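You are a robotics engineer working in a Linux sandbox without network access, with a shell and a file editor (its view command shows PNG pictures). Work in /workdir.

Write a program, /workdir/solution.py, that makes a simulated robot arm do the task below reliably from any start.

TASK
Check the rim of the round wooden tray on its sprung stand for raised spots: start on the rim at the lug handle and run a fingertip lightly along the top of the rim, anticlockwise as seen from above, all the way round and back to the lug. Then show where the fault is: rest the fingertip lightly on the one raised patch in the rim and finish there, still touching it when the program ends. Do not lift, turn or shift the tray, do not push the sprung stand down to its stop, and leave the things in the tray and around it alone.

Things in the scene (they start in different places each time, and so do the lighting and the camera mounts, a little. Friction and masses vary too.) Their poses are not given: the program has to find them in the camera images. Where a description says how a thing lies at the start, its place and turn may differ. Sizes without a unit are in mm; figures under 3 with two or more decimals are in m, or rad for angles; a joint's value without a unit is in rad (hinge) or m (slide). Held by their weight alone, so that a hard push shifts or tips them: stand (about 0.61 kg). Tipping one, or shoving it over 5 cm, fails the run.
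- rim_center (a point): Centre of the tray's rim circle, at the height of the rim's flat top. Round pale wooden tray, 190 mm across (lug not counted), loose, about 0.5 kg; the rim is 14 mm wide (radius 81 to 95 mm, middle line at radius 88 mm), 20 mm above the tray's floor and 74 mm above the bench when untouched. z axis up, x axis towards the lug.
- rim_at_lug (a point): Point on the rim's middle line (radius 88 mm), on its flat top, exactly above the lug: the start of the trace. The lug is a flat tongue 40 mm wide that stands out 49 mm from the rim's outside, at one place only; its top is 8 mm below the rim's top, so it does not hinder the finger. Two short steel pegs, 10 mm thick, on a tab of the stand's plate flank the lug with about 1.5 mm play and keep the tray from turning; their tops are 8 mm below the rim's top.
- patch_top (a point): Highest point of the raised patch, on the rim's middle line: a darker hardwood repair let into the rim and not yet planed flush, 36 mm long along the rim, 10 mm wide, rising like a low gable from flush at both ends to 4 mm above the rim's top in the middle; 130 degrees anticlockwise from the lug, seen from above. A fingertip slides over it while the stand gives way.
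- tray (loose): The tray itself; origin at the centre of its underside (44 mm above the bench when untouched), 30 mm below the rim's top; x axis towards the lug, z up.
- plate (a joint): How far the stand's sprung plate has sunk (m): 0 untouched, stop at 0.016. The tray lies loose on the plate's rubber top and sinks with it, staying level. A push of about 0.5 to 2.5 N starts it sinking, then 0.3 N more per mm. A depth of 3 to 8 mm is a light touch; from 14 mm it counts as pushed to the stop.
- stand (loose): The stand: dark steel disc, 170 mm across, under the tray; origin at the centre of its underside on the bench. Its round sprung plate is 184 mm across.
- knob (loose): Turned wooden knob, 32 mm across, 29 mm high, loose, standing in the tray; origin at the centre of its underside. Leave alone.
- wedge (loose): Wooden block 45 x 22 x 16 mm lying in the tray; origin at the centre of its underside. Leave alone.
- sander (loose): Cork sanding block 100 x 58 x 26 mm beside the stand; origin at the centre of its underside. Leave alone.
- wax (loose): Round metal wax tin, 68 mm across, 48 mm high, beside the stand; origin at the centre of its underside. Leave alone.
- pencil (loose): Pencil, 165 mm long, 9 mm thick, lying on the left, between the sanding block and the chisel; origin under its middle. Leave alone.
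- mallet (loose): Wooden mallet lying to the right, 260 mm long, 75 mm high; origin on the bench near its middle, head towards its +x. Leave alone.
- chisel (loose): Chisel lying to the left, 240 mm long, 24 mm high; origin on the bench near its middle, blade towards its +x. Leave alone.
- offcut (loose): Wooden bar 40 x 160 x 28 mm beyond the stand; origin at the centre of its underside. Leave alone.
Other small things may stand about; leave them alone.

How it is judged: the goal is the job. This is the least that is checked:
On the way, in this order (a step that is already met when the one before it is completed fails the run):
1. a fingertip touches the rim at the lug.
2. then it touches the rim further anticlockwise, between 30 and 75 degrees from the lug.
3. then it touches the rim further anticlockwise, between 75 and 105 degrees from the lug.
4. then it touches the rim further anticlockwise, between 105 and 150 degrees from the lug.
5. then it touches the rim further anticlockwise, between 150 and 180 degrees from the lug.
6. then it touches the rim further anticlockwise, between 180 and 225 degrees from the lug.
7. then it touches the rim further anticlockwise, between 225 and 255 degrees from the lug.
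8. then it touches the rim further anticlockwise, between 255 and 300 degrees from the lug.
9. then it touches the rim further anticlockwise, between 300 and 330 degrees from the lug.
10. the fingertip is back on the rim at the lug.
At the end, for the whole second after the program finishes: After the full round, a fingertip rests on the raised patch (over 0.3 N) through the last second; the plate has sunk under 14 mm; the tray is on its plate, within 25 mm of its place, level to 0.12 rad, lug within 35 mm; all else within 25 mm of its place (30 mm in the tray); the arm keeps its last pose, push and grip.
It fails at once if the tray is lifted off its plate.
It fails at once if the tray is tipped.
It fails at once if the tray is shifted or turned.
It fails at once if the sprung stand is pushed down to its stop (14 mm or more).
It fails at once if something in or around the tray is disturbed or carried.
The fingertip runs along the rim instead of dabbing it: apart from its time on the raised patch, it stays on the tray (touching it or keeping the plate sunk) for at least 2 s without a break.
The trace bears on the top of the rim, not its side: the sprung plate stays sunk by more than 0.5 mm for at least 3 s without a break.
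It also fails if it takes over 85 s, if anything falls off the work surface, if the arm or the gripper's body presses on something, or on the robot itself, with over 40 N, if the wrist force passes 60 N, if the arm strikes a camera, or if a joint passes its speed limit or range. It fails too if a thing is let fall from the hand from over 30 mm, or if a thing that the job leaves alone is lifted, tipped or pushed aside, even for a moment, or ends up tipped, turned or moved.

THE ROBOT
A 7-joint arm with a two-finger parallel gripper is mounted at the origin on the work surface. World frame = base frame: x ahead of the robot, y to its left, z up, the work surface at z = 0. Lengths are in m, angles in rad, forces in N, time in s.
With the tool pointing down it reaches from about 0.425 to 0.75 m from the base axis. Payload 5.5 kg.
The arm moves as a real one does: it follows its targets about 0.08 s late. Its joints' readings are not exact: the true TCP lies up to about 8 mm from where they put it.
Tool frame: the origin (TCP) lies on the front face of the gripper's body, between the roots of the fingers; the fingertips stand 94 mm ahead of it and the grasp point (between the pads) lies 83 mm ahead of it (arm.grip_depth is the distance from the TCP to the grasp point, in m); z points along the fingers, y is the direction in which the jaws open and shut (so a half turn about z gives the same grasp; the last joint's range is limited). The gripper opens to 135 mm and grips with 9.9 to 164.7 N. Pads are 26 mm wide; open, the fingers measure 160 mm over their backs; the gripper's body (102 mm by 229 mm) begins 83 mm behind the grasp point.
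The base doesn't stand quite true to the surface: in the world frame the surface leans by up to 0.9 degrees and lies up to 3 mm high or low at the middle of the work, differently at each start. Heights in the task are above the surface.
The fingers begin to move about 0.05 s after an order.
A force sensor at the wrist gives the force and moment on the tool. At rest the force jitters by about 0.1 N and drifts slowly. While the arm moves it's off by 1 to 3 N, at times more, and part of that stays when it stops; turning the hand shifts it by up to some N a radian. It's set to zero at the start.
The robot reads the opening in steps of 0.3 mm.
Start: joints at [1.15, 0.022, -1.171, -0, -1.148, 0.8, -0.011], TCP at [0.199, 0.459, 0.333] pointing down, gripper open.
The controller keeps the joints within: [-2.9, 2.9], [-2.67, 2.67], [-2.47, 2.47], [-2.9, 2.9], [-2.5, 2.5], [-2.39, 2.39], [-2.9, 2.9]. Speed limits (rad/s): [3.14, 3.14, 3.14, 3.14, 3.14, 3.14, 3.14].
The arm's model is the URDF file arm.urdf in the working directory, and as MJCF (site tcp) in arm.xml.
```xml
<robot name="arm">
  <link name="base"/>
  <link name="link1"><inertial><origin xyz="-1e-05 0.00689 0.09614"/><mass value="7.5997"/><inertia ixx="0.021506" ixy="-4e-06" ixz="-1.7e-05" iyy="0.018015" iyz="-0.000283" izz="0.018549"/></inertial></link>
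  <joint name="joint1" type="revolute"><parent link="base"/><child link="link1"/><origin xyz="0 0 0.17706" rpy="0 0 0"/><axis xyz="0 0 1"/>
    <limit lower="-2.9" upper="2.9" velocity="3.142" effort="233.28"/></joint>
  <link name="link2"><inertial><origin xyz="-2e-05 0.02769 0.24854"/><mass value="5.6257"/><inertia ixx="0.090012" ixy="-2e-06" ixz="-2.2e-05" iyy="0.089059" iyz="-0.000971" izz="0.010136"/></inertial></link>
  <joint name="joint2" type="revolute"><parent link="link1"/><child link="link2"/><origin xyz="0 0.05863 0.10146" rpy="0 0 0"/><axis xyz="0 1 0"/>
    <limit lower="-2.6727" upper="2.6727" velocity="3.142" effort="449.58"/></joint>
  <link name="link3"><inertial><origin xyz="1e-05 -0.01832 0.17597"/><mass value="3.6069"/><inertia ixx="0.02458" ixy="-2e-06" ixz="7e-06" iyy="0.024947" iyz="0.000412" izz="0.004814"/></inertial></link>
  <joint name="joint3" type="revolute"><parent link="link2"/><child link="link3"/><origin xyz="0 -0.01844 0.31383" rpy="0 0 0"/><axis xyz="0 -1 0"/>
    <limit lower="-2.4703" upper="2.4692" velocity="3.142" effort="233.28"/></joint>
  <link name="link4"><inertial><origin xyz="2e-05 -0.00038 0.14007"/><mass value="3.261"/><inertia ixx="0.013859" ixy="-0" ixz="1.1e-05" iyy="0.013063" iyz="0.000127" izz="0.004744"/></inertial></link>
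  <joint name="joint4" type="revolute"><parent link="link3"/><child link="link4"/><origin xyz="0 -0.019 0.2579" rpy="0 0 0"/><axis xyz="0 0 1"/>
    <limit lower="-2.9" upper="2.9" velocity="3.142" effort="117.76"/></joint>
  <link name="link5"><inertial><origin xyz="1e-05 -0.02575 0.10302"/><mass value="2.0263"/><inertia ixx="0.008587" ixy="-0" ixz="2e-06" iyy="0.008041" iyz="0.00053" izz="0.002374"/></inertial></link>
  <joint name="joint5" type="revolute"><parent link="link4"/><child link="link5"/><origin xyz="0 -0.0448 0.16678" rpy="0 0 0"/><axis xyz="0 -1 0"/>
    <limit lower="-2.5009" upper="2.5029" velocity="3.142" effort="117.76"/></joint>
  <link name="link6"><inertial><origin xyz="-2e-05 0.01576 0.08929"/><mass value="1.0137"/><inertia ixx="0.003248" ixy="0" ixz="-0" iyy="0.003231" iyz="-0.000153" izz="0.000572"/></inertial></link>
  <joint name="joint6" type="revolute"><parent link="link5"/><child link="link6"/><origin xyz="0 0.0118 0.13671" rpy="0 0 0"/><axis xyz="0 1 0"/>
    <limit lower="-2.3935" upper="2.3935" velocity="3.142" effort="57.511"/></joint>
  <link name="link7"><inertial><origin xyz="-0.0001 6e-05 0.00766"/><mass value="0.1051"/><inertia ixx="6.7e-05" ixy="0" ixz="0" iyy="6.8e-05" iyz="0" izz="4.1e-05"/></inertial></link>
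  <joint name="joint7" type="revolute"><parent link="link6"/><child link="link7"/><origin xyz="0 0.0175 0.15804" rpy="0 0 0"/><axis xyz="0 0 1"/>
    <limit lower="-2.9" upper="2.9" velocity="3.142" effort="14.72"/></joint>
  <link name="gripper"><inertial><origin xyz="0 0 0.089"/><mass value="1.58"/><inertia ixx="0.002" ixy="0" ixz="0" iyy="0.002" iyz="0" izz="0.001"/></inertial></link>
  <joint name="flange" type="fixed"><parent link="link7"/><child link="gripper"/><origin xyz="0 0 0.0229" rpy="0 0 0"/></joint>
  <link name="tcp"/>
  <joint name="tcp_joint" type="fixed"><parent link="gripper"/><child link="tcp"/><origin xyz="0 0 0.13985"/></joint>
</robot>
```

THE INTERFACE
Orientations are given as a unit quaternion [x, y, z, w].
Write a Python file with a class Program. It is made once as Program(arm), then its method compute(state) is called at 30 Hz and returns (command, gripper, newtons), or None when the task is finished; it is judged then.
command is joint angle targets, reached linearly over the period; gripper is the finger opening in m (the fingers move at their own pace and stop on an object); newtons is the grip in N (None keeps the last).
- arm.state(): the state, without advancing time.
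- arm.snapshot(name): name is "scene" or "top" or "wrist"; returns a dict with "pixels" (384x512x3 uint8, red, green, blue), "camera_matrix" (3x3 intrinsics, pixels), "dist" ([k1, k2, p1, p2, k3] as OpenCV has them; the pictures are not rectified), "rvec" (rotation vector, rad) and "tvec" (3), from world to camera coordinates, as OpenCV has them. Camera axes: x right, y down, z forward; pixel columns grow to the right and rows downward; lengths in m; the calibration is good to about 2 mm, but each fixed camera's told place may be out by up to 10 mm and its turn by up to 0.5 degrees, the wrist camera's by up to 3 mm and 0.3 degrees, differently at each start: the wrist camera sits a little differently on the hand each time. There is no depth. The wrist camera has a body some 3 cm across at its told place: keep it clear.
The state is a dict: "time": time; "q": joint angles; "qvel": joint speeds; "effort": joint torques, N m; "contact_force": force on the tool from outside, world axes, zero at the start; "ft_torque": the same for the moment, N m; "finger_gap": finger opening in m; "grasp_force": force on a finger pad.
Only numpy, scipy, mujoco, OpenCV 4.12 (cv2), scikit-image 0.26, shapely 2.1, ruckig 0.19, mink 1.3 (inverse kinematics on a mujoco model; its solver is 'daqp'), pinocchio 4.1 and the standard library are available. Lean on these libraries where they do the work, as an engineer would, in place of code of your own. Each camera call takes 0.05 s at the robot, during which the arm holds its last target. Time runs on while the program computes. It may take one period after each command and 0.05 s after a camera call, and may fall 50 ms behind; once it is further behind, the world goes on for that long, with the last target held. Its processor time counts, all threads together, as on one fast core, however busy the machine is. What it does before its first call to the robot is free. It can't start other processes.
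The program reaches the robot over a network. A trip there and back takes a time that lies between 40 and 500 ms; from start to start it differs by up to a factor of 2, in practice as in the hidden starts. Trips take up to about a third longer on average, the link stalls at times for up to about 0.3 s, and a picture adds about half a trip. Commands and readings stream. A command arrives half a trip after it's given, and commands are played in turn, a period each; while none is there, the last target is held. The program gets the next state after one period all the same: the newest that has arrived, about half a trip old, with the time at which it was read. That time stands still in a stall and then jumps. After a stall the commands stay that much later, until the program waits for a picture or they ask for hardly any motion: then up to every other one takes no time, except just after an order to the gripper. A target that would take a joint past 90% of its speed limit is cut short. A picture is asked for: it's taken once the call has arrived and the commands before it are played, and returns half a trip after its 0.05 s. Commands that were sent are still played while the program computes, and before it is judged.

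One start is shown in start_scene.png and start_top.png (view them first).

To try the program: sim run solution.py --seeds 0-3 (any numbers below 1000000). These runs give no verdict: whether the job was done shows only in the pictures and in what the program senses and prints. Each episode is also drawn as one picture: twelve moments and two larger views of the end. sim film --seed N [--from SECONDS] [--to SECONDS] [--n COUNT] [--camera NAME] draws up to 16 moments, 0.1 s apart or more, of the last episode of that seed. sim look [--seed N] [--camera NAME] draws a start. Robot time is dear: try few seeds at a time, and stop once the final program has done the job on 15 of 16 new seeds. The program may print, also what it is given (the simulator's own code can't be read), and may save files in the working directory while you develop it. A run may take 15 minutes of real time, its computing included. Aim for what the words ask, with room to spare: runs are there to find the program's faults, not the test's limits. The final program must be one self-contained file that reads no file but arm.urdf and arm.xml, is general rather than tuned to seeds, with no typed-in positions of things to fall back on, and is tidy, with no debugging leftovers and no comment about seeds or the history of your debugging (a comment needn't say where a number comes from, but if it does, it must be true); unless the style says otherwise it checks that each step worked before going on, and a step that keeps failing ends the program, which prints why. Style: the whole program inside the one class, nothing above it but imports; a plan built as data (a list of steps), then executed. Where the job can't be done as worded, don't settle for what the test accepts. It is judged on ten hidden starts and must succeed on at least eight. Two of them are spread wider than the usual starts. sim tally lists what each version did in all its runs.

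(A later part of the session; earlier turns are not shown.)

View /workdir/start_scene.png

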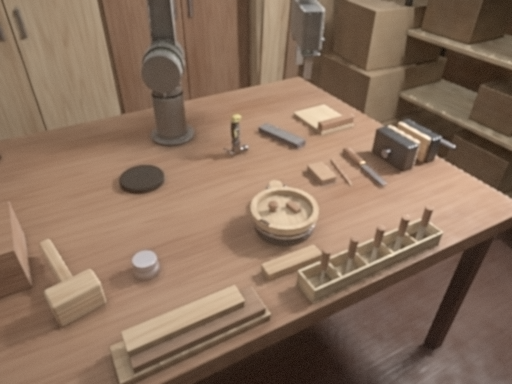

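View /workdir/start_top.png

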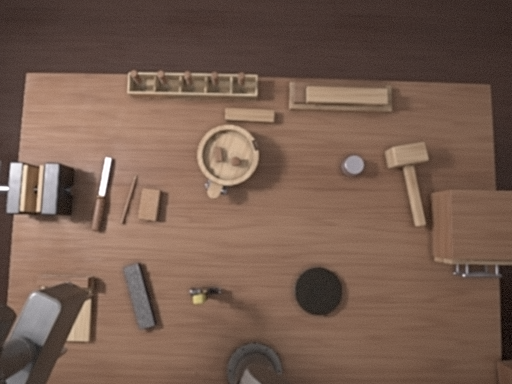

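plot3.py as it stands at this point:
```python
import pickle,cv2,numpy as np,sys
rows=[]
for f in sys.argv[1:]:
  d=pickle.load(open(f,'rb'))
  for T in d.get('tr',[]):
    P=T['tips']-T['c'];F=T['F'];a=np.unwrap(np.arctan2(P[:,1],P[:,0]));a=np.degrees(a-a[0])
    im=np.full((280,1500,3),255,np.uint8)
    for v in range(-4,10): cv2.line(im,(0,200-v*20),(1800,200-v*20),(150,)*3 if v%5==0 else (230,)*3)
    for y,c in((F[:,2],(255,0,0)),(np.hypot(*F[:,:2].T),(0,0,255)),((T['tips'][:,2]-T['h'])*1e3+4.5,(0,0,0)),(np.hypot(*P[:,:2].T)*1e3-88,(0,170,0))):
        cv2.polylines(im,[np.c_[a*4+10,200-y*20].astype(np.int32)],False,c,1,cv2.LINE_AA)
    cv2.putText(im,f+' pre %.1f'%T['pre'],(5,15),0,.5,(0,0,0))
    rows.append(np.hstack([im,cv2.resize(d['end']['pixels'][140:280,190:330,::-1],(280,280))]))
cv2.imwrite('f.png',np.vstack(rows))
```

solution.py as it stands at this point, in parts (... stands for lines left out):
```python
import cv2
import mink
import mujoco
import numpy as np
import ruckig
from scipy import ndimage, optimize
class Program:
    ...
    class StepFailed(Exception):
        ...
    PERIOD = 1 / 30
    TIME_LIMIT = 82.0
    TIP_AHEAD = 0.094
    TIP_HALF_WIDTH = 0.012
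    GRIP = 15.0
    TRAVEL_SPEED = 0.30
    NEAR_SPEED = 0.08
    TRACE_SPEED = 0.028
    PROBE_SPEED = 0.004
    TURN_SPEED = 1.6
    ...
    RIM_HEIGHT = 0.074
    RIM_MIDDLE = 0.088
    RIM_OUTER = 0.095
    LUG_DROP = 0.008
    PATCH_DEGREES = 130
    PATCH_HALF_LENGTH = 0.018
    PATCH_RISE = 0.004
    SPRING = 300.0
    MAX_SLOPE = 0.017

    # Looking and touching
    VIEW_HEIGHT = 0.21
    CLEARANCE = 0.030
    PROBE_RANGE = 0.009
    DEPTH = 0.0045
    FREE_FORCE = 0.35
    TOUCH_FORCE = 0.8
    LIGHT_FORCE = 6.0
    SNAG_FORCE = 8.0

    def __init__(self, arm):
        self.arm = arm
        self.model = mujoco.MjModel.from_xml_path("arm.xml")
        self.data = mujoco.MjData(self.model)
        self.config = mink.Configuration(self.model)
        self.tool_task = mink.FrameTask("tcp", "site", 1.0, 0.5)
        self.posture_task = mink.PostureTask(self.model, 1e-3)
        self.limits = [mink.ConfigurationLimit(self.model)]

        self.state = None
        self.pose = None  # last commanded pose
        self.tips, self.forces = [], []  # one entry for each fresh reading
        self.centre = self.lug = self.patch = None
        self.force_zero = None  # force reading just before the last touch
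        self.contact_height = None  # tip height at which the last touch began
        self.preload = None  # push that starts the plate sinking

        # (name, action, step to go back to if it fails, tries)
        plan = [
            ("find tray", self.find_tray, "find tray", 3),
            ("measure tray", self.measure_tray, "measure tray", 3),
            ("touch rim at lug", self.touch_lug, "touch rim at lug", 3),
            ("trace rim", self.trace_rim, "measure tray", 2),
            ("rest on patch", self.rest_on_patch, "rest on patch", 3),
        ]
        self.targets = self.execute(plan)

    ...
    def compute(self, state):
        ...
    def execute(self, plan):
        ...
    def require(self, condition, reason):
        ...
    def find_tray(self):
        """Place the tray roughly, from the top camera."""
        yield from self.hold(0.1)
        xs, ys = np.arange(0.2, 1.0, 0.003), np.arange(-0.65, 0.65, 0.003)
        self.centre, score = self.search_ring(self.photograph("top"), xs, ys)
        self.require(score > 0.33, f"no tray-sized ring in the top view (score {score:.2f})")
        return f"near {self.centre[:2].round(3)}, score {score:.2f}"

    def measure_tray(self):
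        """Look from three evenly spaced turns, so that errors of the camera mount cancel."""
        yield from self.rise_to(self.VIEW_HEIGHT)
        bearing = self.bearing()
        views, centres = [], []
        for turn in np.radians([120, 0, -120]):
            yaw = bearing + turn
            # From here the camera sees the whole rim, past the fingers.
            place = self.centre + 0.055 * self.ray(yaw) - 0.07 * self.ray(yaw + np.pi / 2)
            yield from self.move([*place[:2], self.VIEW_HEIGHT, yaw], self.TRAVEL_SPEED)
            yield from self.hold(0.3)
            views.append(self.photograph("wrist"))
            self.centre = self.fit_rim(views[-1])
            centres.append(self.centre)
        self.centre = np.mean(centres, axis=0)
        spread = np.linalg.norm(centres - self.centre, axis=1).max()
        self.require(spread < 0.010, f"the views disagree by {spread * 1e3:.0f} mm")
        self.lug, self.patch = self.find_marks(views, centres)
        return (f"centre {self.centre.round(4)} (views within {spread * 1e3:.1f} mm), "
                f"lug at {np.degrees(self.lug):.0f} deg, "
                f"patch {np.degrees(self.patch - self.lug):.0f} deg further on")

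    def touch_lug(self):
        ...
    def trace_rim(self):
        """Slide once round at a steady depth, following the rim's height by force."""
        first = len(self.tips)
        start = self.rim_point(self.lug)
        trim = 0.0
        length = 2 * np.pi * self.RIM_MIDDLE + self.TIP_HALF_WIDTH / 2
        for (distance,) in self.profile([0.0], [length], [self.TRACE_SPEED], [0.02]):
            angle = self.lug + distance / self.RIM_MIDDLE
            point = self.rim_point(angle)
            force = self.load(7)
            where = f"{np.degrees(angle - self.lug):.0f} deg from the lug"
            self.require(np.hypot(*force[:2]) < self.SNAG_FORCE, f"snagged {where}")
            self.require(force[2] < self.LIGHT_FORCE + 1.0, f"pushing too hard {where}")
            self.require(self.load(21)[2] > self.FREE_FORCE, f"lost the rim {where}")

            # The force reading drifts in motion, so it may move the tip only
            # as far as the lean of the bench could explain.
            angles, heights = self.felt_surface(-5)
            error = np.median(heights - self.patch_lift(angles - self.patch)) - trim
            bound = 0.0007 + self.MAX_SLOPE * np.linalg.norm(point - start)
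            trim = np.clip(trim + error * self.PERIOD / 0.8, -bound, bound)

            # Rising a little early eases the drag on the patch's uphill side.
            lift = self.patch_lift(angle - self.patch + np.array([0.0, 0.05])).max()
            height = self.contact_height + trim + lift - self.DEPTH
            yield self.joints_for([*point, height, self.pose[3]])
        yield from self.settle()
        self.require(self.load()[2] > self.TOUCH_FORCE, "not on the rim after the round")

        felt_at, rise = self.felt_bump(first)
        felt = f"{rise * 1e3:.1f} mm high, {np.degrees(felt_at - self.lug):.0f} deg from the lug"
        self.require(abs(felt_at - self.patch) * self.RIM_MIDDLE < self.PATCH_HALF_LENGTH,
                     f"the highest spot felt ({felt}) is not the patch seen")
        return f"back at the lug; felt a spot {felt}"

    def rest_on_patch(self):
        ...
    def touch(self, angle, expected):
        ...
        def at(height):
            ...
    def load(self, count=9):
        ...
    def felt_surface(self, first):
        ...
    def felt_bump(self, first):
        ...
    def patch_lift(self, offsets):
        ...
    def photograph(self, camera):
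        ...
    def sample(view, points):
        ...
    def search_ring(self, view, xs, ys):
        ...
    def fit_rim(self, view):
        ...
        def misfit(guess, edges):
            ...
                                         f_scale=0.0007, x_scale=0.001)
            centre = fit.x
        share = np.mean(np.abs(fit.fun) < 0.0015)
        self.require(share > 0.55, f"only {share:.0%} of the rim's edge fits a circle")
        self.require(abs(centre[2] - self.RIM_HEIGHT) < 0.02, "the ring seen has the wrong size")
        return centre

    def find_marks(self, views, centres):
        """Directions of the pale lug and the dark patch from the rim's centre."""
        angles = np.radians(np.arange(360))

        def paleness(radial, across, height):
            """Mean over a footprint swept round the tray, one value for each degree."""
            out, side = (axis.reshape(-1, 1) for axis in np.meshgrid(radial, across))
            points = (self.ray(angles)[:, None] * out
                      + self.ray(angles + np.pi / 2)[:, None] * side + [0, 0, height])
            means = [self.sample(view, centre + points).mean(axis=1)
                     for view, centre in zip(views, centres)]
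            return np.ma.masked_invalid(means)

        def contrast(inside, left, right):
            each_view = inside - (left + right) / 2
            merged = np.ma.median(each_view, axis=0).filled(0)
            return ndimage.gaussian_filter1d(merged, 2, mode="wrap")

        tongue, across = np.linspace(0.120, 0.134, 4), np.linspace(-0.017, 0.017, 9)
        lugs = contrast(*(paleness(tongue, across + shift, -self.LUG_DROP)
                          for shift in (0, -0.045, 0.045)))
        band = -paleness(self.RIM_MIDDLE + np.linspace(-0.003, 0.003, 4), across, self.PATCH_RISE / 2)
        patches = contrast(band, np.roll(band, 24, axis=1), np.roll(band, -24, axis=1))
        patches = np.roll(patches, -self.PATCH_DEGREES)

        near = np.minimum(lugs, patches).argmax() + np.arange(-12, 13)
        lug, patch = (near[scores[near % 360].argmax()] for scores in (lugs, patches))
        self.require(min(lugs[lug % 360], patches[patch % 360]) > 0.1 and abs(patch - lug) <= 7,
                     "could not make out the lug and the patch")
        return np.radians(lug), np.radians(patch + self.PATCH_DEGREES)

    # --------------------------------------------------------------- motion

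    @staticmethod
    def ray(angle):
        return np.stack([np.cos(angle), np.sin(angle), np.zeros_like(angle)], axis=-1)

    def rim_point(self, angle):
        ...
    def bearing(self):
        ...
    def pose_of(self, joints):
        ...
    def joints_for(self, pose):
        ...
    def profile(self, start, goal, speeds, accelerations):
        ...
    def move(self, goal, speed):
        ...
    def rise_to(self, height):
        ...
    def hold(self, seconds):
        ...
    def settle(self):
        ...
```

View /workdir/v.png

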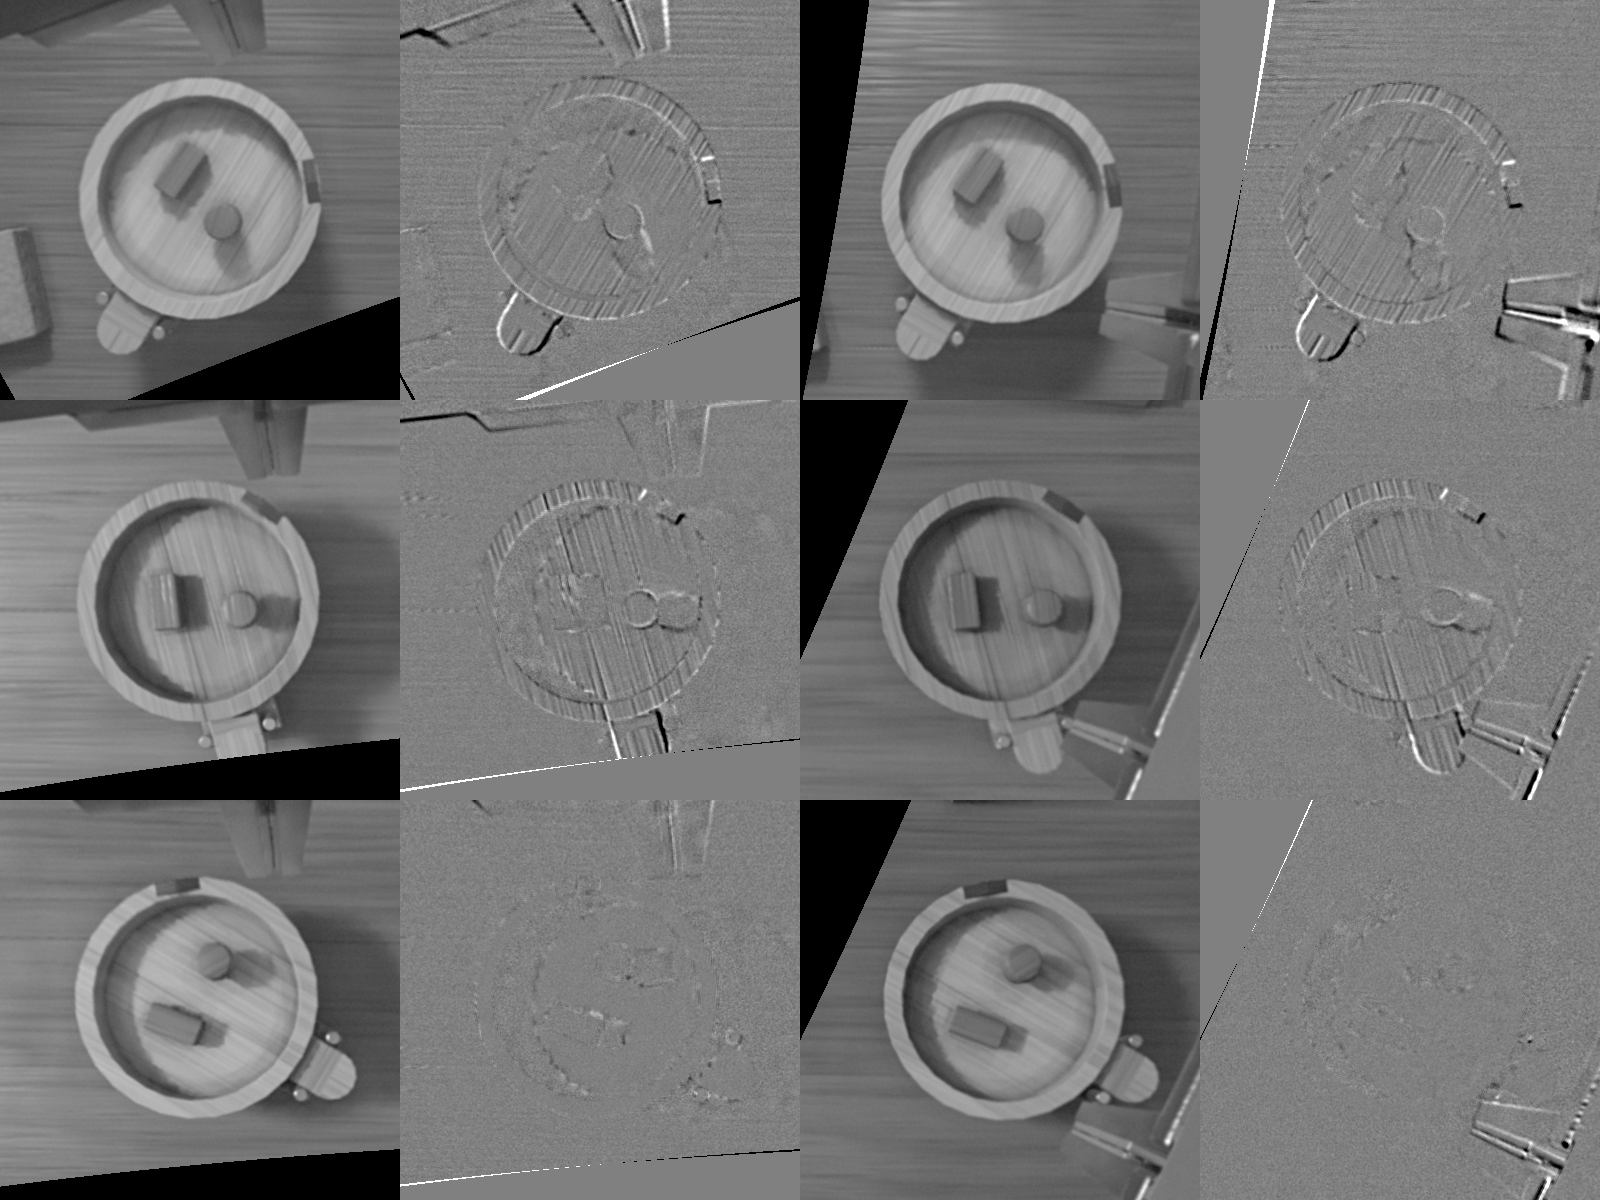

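```bash
cd /workdir; sed -i 's/DEPTH = 0.0045/DEPTH = 0.0042/; s/SNAG_FORCE = 8.0/SNAG_FORCE = 6.5/; s/\[self.TRACE_SPEED\], \[0.02\]/[self.TRACE_SPEED], [0.008]/; s/np.array(\[0.0, 0.05\])/np.array([0.0, 0.03])/' solution.py; sed -i 's/+4.5/+4.2/' plot3.py; mkdir -p old; mv d/r_* old; cat solution.py wrap.py > dev.py; sim run dev.py --seeds 5-10 | grep -v drawn; python plot3.py $(ls -tr d/r_*)
```

View /workdir/f.png

```text
seed 5: ran (57.78 s, 0.11 s of it while the program computed)
  peaks (forces smoothed over 0.04 s; joint_speed as a share of its limit): {'wrist_N': 4.31, 'joint_speed': 0.54}
  printed:
    0.1 s, find tray: near [0.563 0.088], score 0.69
    7.3 s, measure tray: centre [0.5579 0.082  0.0717] (views within 3.3 mm), lug at 272 deg, patch 129 deg further on
    16.0 s, touch rim at lug: rim at z = 72.7 mm, pushing 2.8 N
    40.1 s, trace rim: back at the lug; felt a spot 3.9 mm high, 129 deg from the lug
    47.2 s, rest on patch: patch at z = 78.3 mm, pushing 2.8 N
    SHIFT mm [-0. -0. -0.] deg [0. 0.] d/r_557_81.pkl
seed 6: ran (60.2 s, 0.06 s of it while the program computed)
  peaks (forces smoothed over 0.04 s; joint_speed as a share of its limit): {'wrist_N': 5.42, 'joint_speed': 0.53}
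  printed:
    0.1 s, find tray: near [0.623 0.049], score 0.70
    7.7 s, measure tray: centre [0.619  0.0442 0.077 ] (views within 1.4 mm), lug at 303 deg, patch 130 deg further on
    17.1 s, touch rim at lug: rim at z = 75.2 mm, pushing 3.2 N
    41.2 s, trace rim: back at the lug; felt a spot 3.5 mm high, 129 deg from the lug
    49.7 s, rest on patch: patch at z = 79.5 mm, pushing 3.2 N
    SHIFT mm [-0.2  0.2 -0. ] deg [1. 1.] d/r_618_44.pkl
seed 7: ran (58.83 s)
  peaks (forces smoothed over 0.04 s; joint_speed as a share of its limit): {'wrist_N': 5.97, 'joint_speed': 0.54}
  printed:
    0.1 s, find tray: near [0.608 0.01 ], score 0.69
    7.5 s, measure tray: centre [0.6039 0.0073 0.0753] (views within 1.6 mm), lug at 254 deg, patch 129 deg further on
    16.7 s, touch rim at lug: rim at z = 74.2 mm, pushing 3.7 N
    40.9 s, trace rim: back at the lug; felt a spot 4.0 mm high, 130 deg from the lug
    48.3 s, rest on patch: patch at z = 80.1 mm, pushing 3.7 N
    SHIFT mm [ 0.   0.2 -0. ] deg [1. 1.] d/r_603_7.pkl
seed 8: ran (59.11 s)
  peaks (forces smoothed over 0.04 s; joint_speed as a share of its limit): {'wrist_N': 5.9, 'joint_speed': 0.56}
  printed:
    0.1 s, find tray: near [0.521 0.079], score 0.77
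    7.2 s, measure tray: centre [0.5143 0.0781 0.0742] (views within 1.6 mm), lug at 94 deg, patch 130 deg further on
    16.4 s, touch rim at lug: rim at z = 73.8 mm, pushing 4.2 N
    40.5 s, trace rim: back at the lug; felt a spot 4.0 mm high, 132 deg from the lug
    48.5 s, rest on patch: patch at z = 77.7 mm, pushing 3.7 N
    SHIFT mm [-0.  -0.3 -0.1] deg [1. 1.] d/r_514_78.pkl
seed 9: ran (59.28 s)
  peaks (forces smoothed over 0.04 s; joint_speed as a share of its limit): {'wrist_N': 5.46, 'joint_speed': 0.53}
  printed:
    0.1 s, find tray: near [ 0.632 -0.098], score 0.74
    7.6 s, measure tray: centre [ 0.6148 -0.1056  0.0735] (views within 2.6 mm), lug at 81 deg, patch 130 deg further on
    16.6 s, touch rim at lug: rim at z = 72.8 mm, pushing 3.9 N
    40.8 s, trace rim: back at the lug; felt a spot 4.1 mm high, 131 deg from the lug
    48.5 s, rest on patch: patch at z = 77.9 mm, pushing 3.7 N
    SHIFT mm [ 0.  -0.3 -0.2] deg [0. 1.] d/r_614_-105.pkl
seed 10: ran (57.56 s)
  peaks (forces smoothed over 0.04 s; joint_speed as a share of its limit): {'wrist_N': 6.02, 'joint_speed': 0.54}
  printed:
    0.1 s, find tray: near [ 0.557 -0.095], score 0.71
    7.5 s, measure tray: centre [ 0.5507 -0.1007  0.0723] (views within 3.4 mm), lug at 237 deg, patch 129 deg further on
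    15.7 s, touch rim at lug: rim at z = 75.4 mm, pushing 2.6 N
    39.8 s, trace rim: back at the lug; felt a spot 3.5 mm high, 129 deg from the lug
    47.1 s, rest on patch: patch at z = 77.3 mm, pushing 2.8 N
    SHIFT mm [0. 0. 0.] deg [0. 0.] d/r_550_-100.pkl
6 run
```

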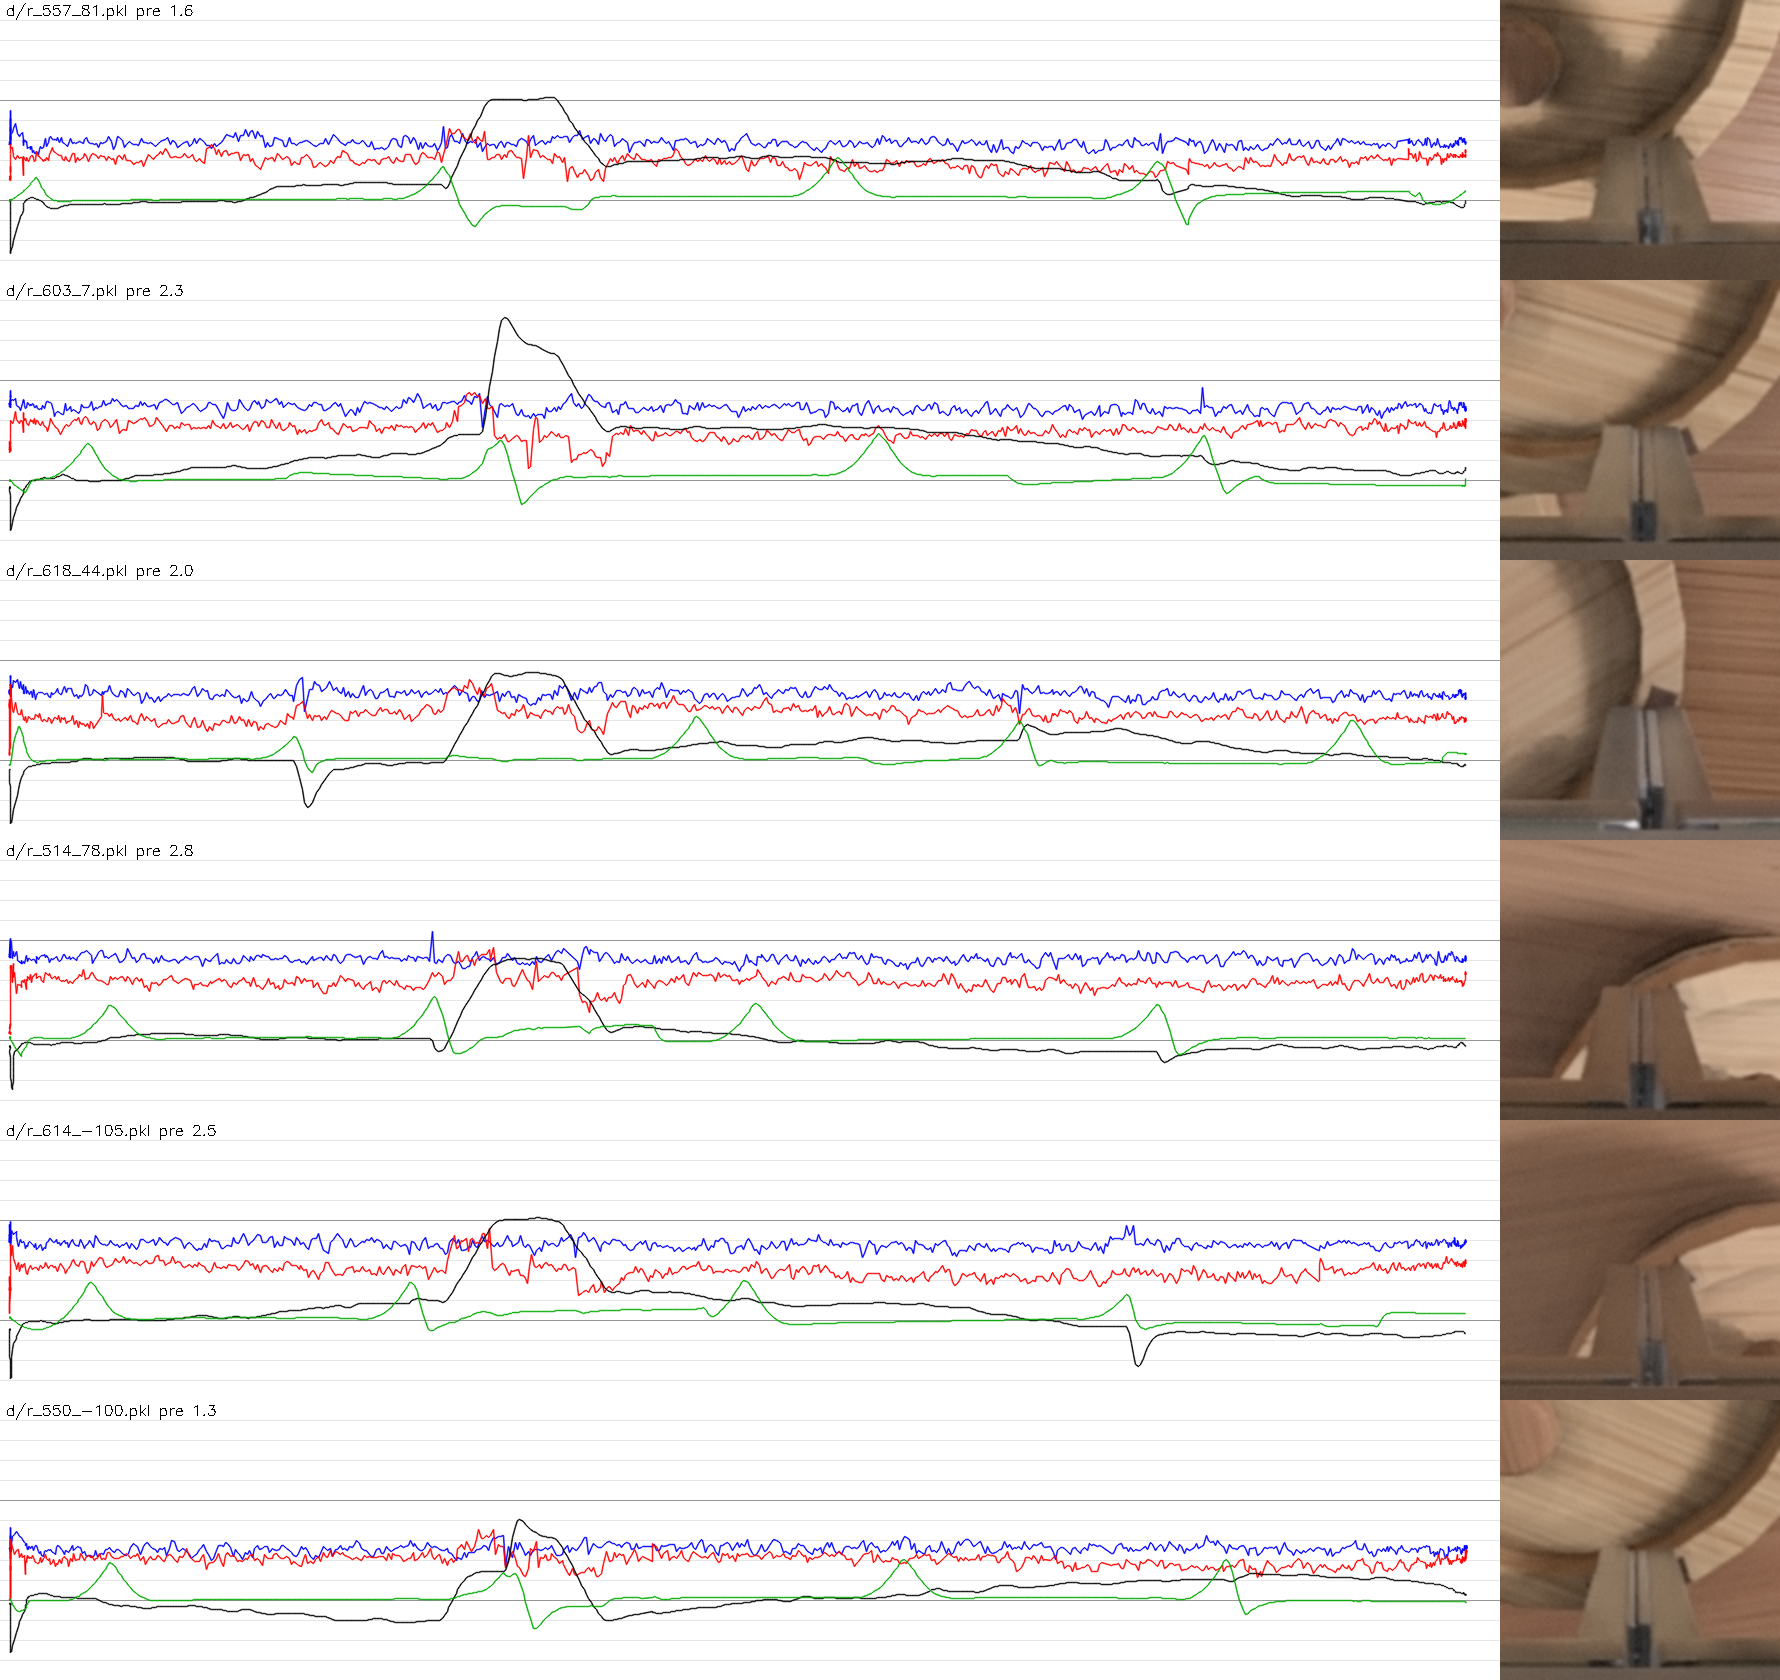

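```bash
cd /workdir; python - <<'E'
import pickle,glob,sys,numpy as np
from solution import Program
class P(Program):
    def require(s,c,r):
        L=sys._getframe(1).f_locals
        if 'fits' in r: print('share %.2f'%L['share'],end=' ')
        if 'make out' in r:
            m=np.minimum(L['lugs'],L['patches']);print('lug %.2f patch %.2f runner-up %.2f'%(L['lugs'][L['lug']%360],L['patches'][L['patch']%360],np.roll(m,-m.argmax())[25:-25].max()))
for f in glob.glob('d/r_*')+glob.glob('old/r_*'):
    d=pickle.load(open(f,'rb'));p=P(None);p.centre=d['tr'][0]['c'];V=d['views'][:3];p.find_marks(V,[p.fit_rim(v) for v in V])
q=d['log'][0][1]['q']
for c in([.46,0],[.46,.28],[.46,-.3],[.68,.28],[.68,-.28]):
    p=Program(None);p.config.update(q);p.posture_task.set_target(q);p.pose=p.pose_of(q);p.centre=np.r_[c,.074];b=p.bearing();G=[]
    for t in np.radians([120,0,-120]): G.append([*(p.centre+.055*p.ray(b+t)-.07*p.ray(b+t+np.pi/2))[:2],.21,b+t])
    G+=[[*p.rim_point(a),.07,b] for a in np.arange(0,6.4,.4)];Q=[];e=0
    for g in G:
        for x in p.move(g,.3): Q.append(x);e=max(e,abs(p.pose_of(x)-p.pose)[:3].max())
    print(c,'ik err mm %.2f'%(e*1e3),abs(np.array(Q)).max(0).round(2),'vmax %.2f'%(abs(np.diff(Q,axis=0)).max()*30))
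E
```

```text
share 1.00 share 0.94 share 0.94 lug 0.74 patch 0.85 runner-up 0.05
share 0.93 share 0.98 share 0.96 lug 0.22 patch 0.81 runner-up 0.03
share 0.94 share 0.98 share 0.97 lug 0.13 patch 1.06 runner-up 0.04
share 0.98 share 0.94 share 0.94 lug 0.63 patch 0.84 runner-up 0.04
share 0.98 share 0.94 share 0.94 lug 0.87 patch 0.78 runner-up 0.07
share 0.99 share 0.94 share 0.99 lug 0.77 patch 0.81 runner-up 0.04
share 0.94 share 0.92 share 0.92 lug 0.38 patch 0.67 runner-up 0.05
share 0.99 share 0.94 share 0.94 lug 0.60 patch 0.83 runner-up 0.05
share 0.94 share 0.99 share 0.94 lug 0.70 patch 0.71 runner-up 0.02
share 0.94 share 0.94 share 0.97 lug 0.49 patch 0.82 runner-up 0.05
[0.46, 0] ik err mm 0.01 [1.15 0.35 1.83 0.   1.31 0.8  2.05] vmax 1.69
[0.46, 0.28] ik err mm 0.00 [1.15 0.38 1.65 0.   1.21 0.88 2.05] vmax 1.92
[0.46, -0.3] ik err mm 0.01 [1.15 0.41 1.62 0.   1.31 0.9  2.05] vmax 1.67
[0.68, 0.28] ik err mm 0.03 [1.15 1.07 1.17 0.   1.15 1.68 2.07] vmax 1.66
[0.68, -0.28] ik err mm 0.03 [1.15 1.06 1.33 0.   1.22 1.68 2.07] vmax 1.66
```

```bash
cd /workdir; python - <<'E'
import pickle,glob,cv2,numpy as np
from solution import Program as P
F=glob.glob('d/r_*')+glob.glob('old/r_*');rows=[]
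for f in (F[1],F[2]):
    d=pickle.load(open(f,'rb'));c=d['tr'][0]['c'];g=np.arange(-.17,.17,.001)
    G=np.stack(np.broadcast_arrays(c[0]-g[:,None],c[1]-g,c[2]-.008),-1);V=d['views'][:3]+d['tops']
    rows.append(np.hstack([np.dstack([P.sample(dict(v,pale=v['pixels'][...,k].astype('f')),G) for k in(2,1,0)]) for v in V]))
    rows.append(np.hstack([np.dstack([(P.sample(v,G)-3.3)*130]*3) for v in V]))
cv2.imwrite('v.png',np.clip(np.nan_to_num(np.vstack(rows)),0,255).astype('u1'))
E
```

View /workdir/v.png

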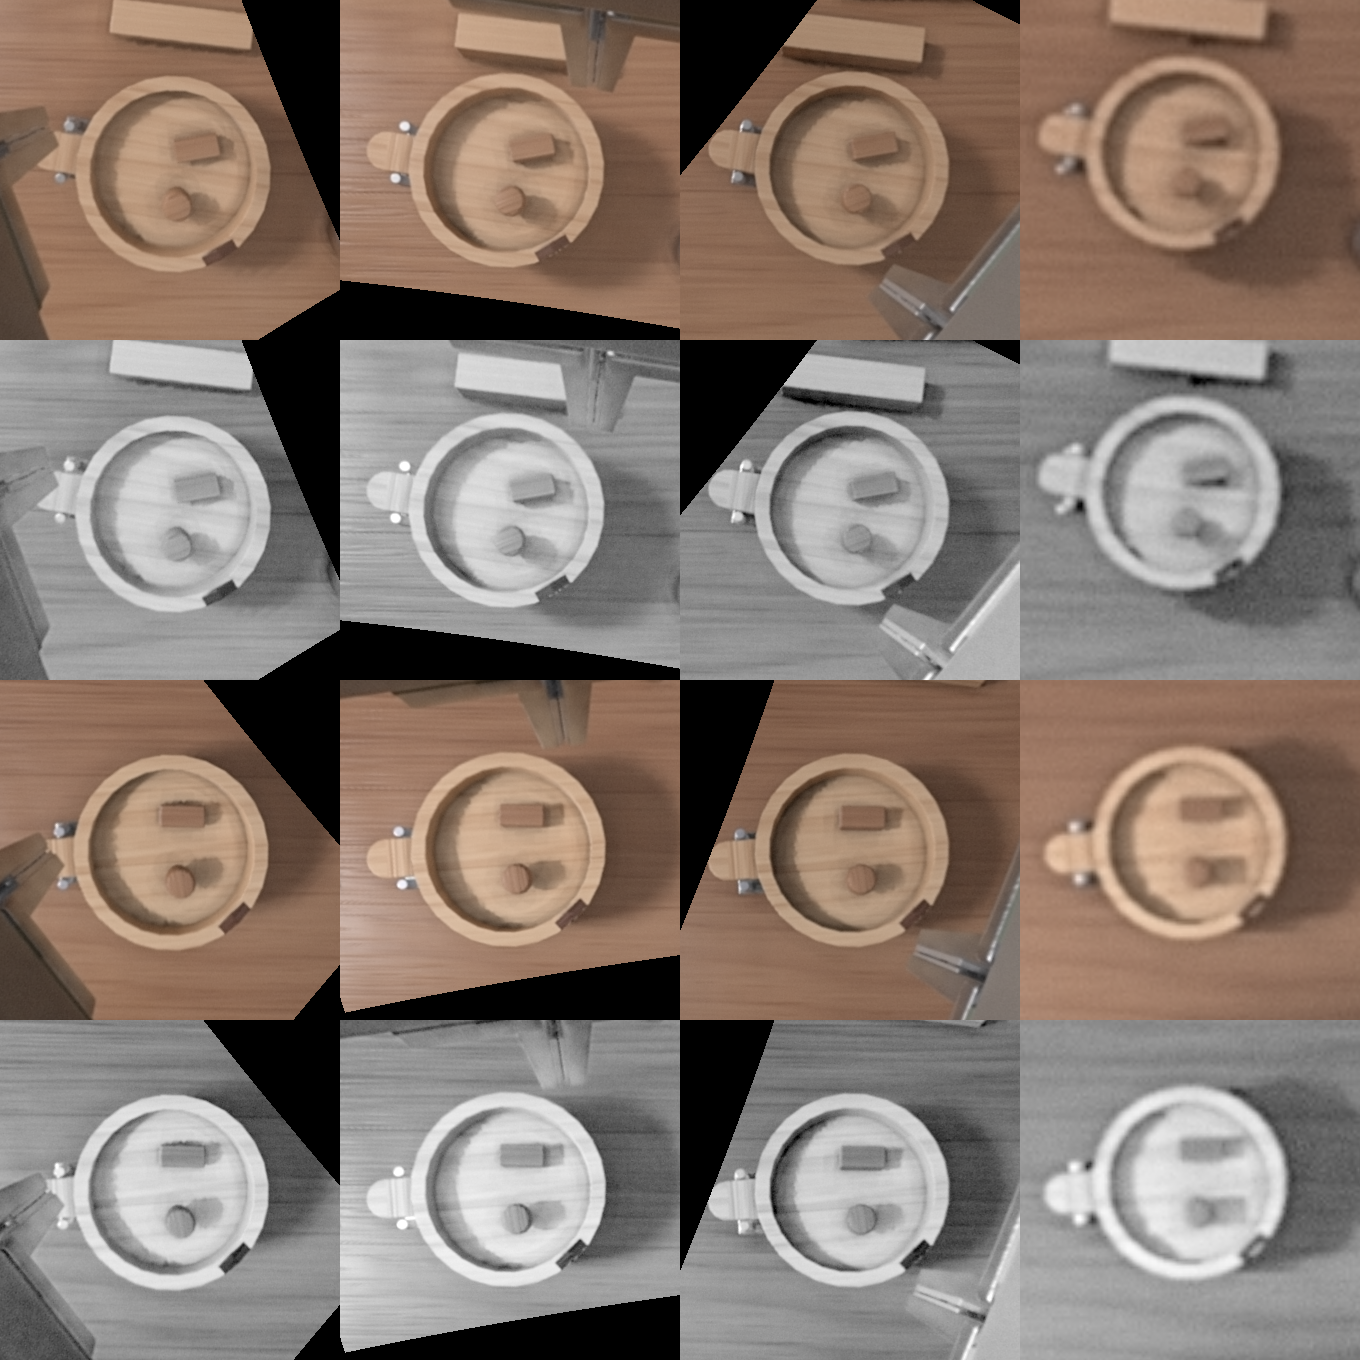

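```bash
cd /workdir; python - <<'E'
s=open('solution.py').read()
a=s.index('    def find_marks');b=s.index('    # --------------------------------------------------------------- motion')
s=s[:a]+'''    def find_marks(self, sightings):
        """Directions of lug and patch, from pairs of a view and the rim's centre in it.

        The dark patch shows in every view and fixes both; the lug, often hidden
        by the fingers, has to confirm them in one view.
        """
        angles = np.radians(np.arange(360))

        def paleness(radial, across, height):
            """Mean over a footprint swept round the tray, for each view and degree."""
            out, side = (axis.reshape(-1, 1) for axis in np.meshgrid(radial, across))
            points = (self.ray(angles)[:, None] * out
                      + self.ray(angles + np.pi / 2)[:, None] * side + [0, 0, height])
            return np.array([self.sample(view, centre + points).mean(axis=1)
                             for view, centre in sightings])

        def contrast(inside, left, right):
            step = np.nan_to_num(inside - (left + right) / 2)
            return ndimage.gaussian_filter1d(step, 2, mode="wrap")

        across = np.linspace(-0.017, 0.017, 9)
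        tongue = self.RIM_OUTER + np.linspace(0.025, 0.039, 4)
        lugs = contrast(*(paleness(tongue, across + shift, -self.LUG_DROP)
                          for shift in (0, -0.045, 0.045))).max(axis=0)
        band = self.RIM_MIDDLE + np.linspace(-0.003, 0.003, 4)
        dark = -paleness(band, across, self.PATCH_RISE / 2)
        patches = contrast(*(np.roll(dark, shift - self.PATCH_DEGREES, axis=1)
                             for shift in (0, -24, 24))).mean(axis=0)

        scores = np.where(lugs > 0.15, patches, 0)
        self.require(scores.max() > 0.25, "could not make out the lug and the patch")
        return np.radians(scores.argmax() + np.array([0, self.PATCH_DEGREES]))

'''+s[b:]
s=s.replace('''        self.centre, score = self.search_ring(self.photograph("top"), xs, ys)
''','''        view = self.photograph("top")
        self.centre, score = self.search_ring(view, xs, ys)
        self.top_sighting = (view, self.centre)
''').replace("self.find_marks(views, centres)","self.find_marks([self.top_sighting, *zip(views, centres)])")
s=s.replace(''' deg, "
                f"patch {np.degrees(self.patch - self.lug):.0f} deg further on")''',' deg")')
s=s.replace("        self.centre = self.lug = self.patch = None\n","        self.top_sighting = None  # top view and the rim's centre in it\n        self.centre = self.lug = self.patch = None\n")
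open('solution.py','w').write(s)
E
python - <<'E'
import pickle,glob,sys,numpy as np
from solution import Program
class P(Program):
    def require(s,c,r):
        L=sys._getframe(1).f_locals
        if 'make out' in r:
            m=L['scores'];i=m.argmax();print('lug %.2f patch %.2f runner-up %.2f'%(L['lugs'][i],m[i],np.roll(L['patches'],-i)[25:-25].max()),end=' ')
for f in glob.glob('d/r_*')+glob.glob('old/r_*'):
    d=pickle.load(open(f,'rb'));p=P(None);p.centre=d['tr'][0]['c'];V=d['views'][:3];t=d['tops'][0]
    r=p.find_marks([(t,p.search_ring(t,np.arange(0.2,1,.003),np.arange(-.65,.65,.003))[0])]+[(v,p.fit_rim(v)) for v in V]);print(np.degrees([r[0],d['tr'][0]['lug']]))
E
sim run solution.py --seeds 100-107
```

```text
lug 0.74 patch 0.80 runner-up 0.07 [271. 272.]
lug 0.45 patch 0.80 runner-up 0.08 [81. 81.]
lug 0.50 patch 0.96 runner-up 0.05 [94. 94.]
lug 0.65 patch 0.85 runner-up 0.06 [236. 237.]
lug 0.99 patch 0.78 runner-up 0.08 [254. 254.]
lug 0.77 patch 0.75 runner-up 0.04 [303. 303.]
lug 0.60 patch 0.64 runner-up 0.08 [196. 196.]
lug 0.77 patch 0.80 runner-up 0.06 [239. 240.]
lug 0.72 patch 0.69 runner-up 0.04 [149. 148.]
lug 0.61 patch 0.73 runner-up 0.07 [38. 38.]
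seed 100: ran (49.58 s, 0.07 s of it while the program computed)
  peaks (forces smoothed over 0.04 s; joint_speed as a share of its limit): {'wrist_N': 5.51, 'joint_speed': 0.53}
  printed:
    0.1 s, find tray: near [ 0.593 -0.017], score 0.75
    7.5 s, measure tray: centre [ 0.5913 -0.0092  0.0727] (views within 2.1 mm), lug at 176 deg
    16.1 s, touch rim at lug: rim at z = 73.9 mm, pushing 3.9 N
    40.3 s, trace rim: back at the lug; felt a spot 3.9 mm high, 132 deg from the lug
    48.2 s, rest on patch: patch at z = 76.4 mm, pushing 3.6 N
seed 101: ran (50.4 s, 0.06 s of it while the program computed)
  peaks (forces smoothed over 0.04 s; joint_speed as a share of its limit): {'wrist_N': 4.98, 'joint_speed': 0.53}
  printed:
    0.1 s, find tray: near [ 0.572 -0.044], score 0.72
    7.5 s, measure tray: centre [ 0.566  -0.0484  0.0726] (views within 1.4 mm), lug at 53 deg
    16.5 s, touch rim at lug: rim at z = 72.8 mm, pushing 3.3 N
    40.6 s, trace rim: back at the lug; felt a spot 3.2 mm high, 129 deg from the lug
    49.0 s, rest on patch: patch at z = 74.5 mm, pushing 3.5 N
seed 102: ran (47.74 s, 0.06 s of it while the program computed)
  peaks (forces smoothed over 0.04 s; joint_speed as a share of its limit): {'wrist_N': 4.52, 'joint_speed': 0.58}
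  printed:
    0.1 s, find tray: near [0.497 0.043], score 0.70
    7.1 s, measure tray: centre [0.4817 0.0329 0.069 ] (views within 2.7 mm), lug at 308 deg
    15.4 s, touch rim at lug: rim at z = 71.6 mm, pushing 2.8 N
    39.5 s, trace rim: back at the lug; felt a spot 3.9 mm high, 128 deg from the lug
    46.4 s, rest on patch: patch at z = 76.7 mm, pushing 3.1 N
seed 103: ran (50.05 s, 0.07 s of it while the program computed)
  peaks (forces smoothed over 0.04 s; joint_speed as a share of its limit): {'wrist_N': 4.13, 'joint_speed': 0.53}
  printed:
    0.1 s, find tray: near [ 0.647 -0.017], score 0.80
    7.7 s, measure tray: centre [ 0.6398 -0.0381  0.0715] (views within 2.4 mm), lug at 137 deg
    16.9 s, touch rim at lug: rim at z = 71.5 mm, pushing 2.5 N
    41.0 s, trace rim: back at the lug; felt a spot 4.3 mm high, 130 deg from the lug
    48.6 s, rest on patch: patch at z = 75.5 mm, pushing 2.6 N
seed 104: ran (49.61 s)
  peaks (forces smoothed over 0.04 s; joint_speed as a share of its limit): {'wrist_N': 6.24, 'joint_speed': 0.53}
  printed:
    0.1 s, find tray: near [0.542 0.022], score 0.74
    7.2 s, measure tray: centre [0.5454 0.0129 0.0734] (views within 1.8 mm), lug at 217 deg
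    16.0 s, touch rim at lug: rim at z = 73.6 mm, pushing 4.3 N
    40.1 s, trace rim: back at the lug; felt a spot 3.5 mm high, 131 deg from the lug
    48.3 s, rest on patch: patch at z = 76.0 mm, pushing 3.8 N
seed 105: ran (49.15 s)
  peaks (forces smoothed over 0.04 s; joint_speed as a share of its limit): {'wrist_N': 5.33, 'joint_speed': 0.57}
  printed:
    0.1 s, find tray: near [0.518 0.073], score 0.64
    7.1 s, measure tray: centre [0.5021 0.0542 0.0763] (views within 3.6 mm), lug at 344 deg
    16.0 s, touch rim at lug: rim at z = 76.5 mm, pushing 3.4 N
    40.2 s, trace rim: back at the lug; felt a spot 3.6 mm high, 131 deg from the lug
    47.8 s, rest on patch: patch at z = 81.1 mm, pushing 3.5 N
seed 106: ran (49.92 s)
  peaks (forces smoothed over 0.04 s; joint_speed as a share of its limit): {'wrist_N': 5.26, 'joint_speed': 0.53}
  printed:
    0.1 s, find tray: near [ 0.536 -0.143], score 0.74
    7.8 s, measure tray: centre [ 0.5312 -0.1406  0.072 ] (views within 1.4 mm), lug at 353 deg
    16.6 s, touch rim at lug: rim at z = 72.7 mm, pushing 3.8 N
    40.8 s, trace rim: back at the lug; felt a spot 3.6 mm high, 130 deg from the lug
    48.5 s, rest on patch: patch at z = 76.1 mm, pushing 3.3 N
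seed 107: ran (48.83 s)
  peaks (forces smoothed over 0.04 s; joint_speed as a share of its limit): {'wrist_N': 5.85, 'joint_speed': 0.53}
  printed:
    0.1 s, find tray: near [ 0.53  -0.053], score 0.76
    7.4 s, measure tray: centre [ 0.5263 -0.0461  0.0722] (views within 2.1 mm), lug at 68 deg
    16.1 s, touch rim at lug: rim at z = 73.5 mm, pushing 3.6 N
    40.2 s, trace rim: back at the lug; felt a spot 3.6 mm high, 130 deg from the lug
    47.5 s, rest on patch: patch at z = 77.9 mm, pushing 3.7 N
seed 100 drawn, picture: /workdir/pics/film_25_100.png
seed 101 drawn, picture: /workdir/pics/film_25_101.png
seed 102 drawn, picture: /workdir/pics/film_25_102.png
seed 103 drawn, picture: /workdir/pics/film_25_103.png
seed 104 drawn, picture: /workdir/pics/film_25_104.png
seed 105 drawn, picture: /workdir/pics/film_25_105.png
seed 106 drawn, picture: /workdir/pics/film_25_106.png
seed 107 drawn, picture: /workdir/pics/film_25_107.png
8 run
```

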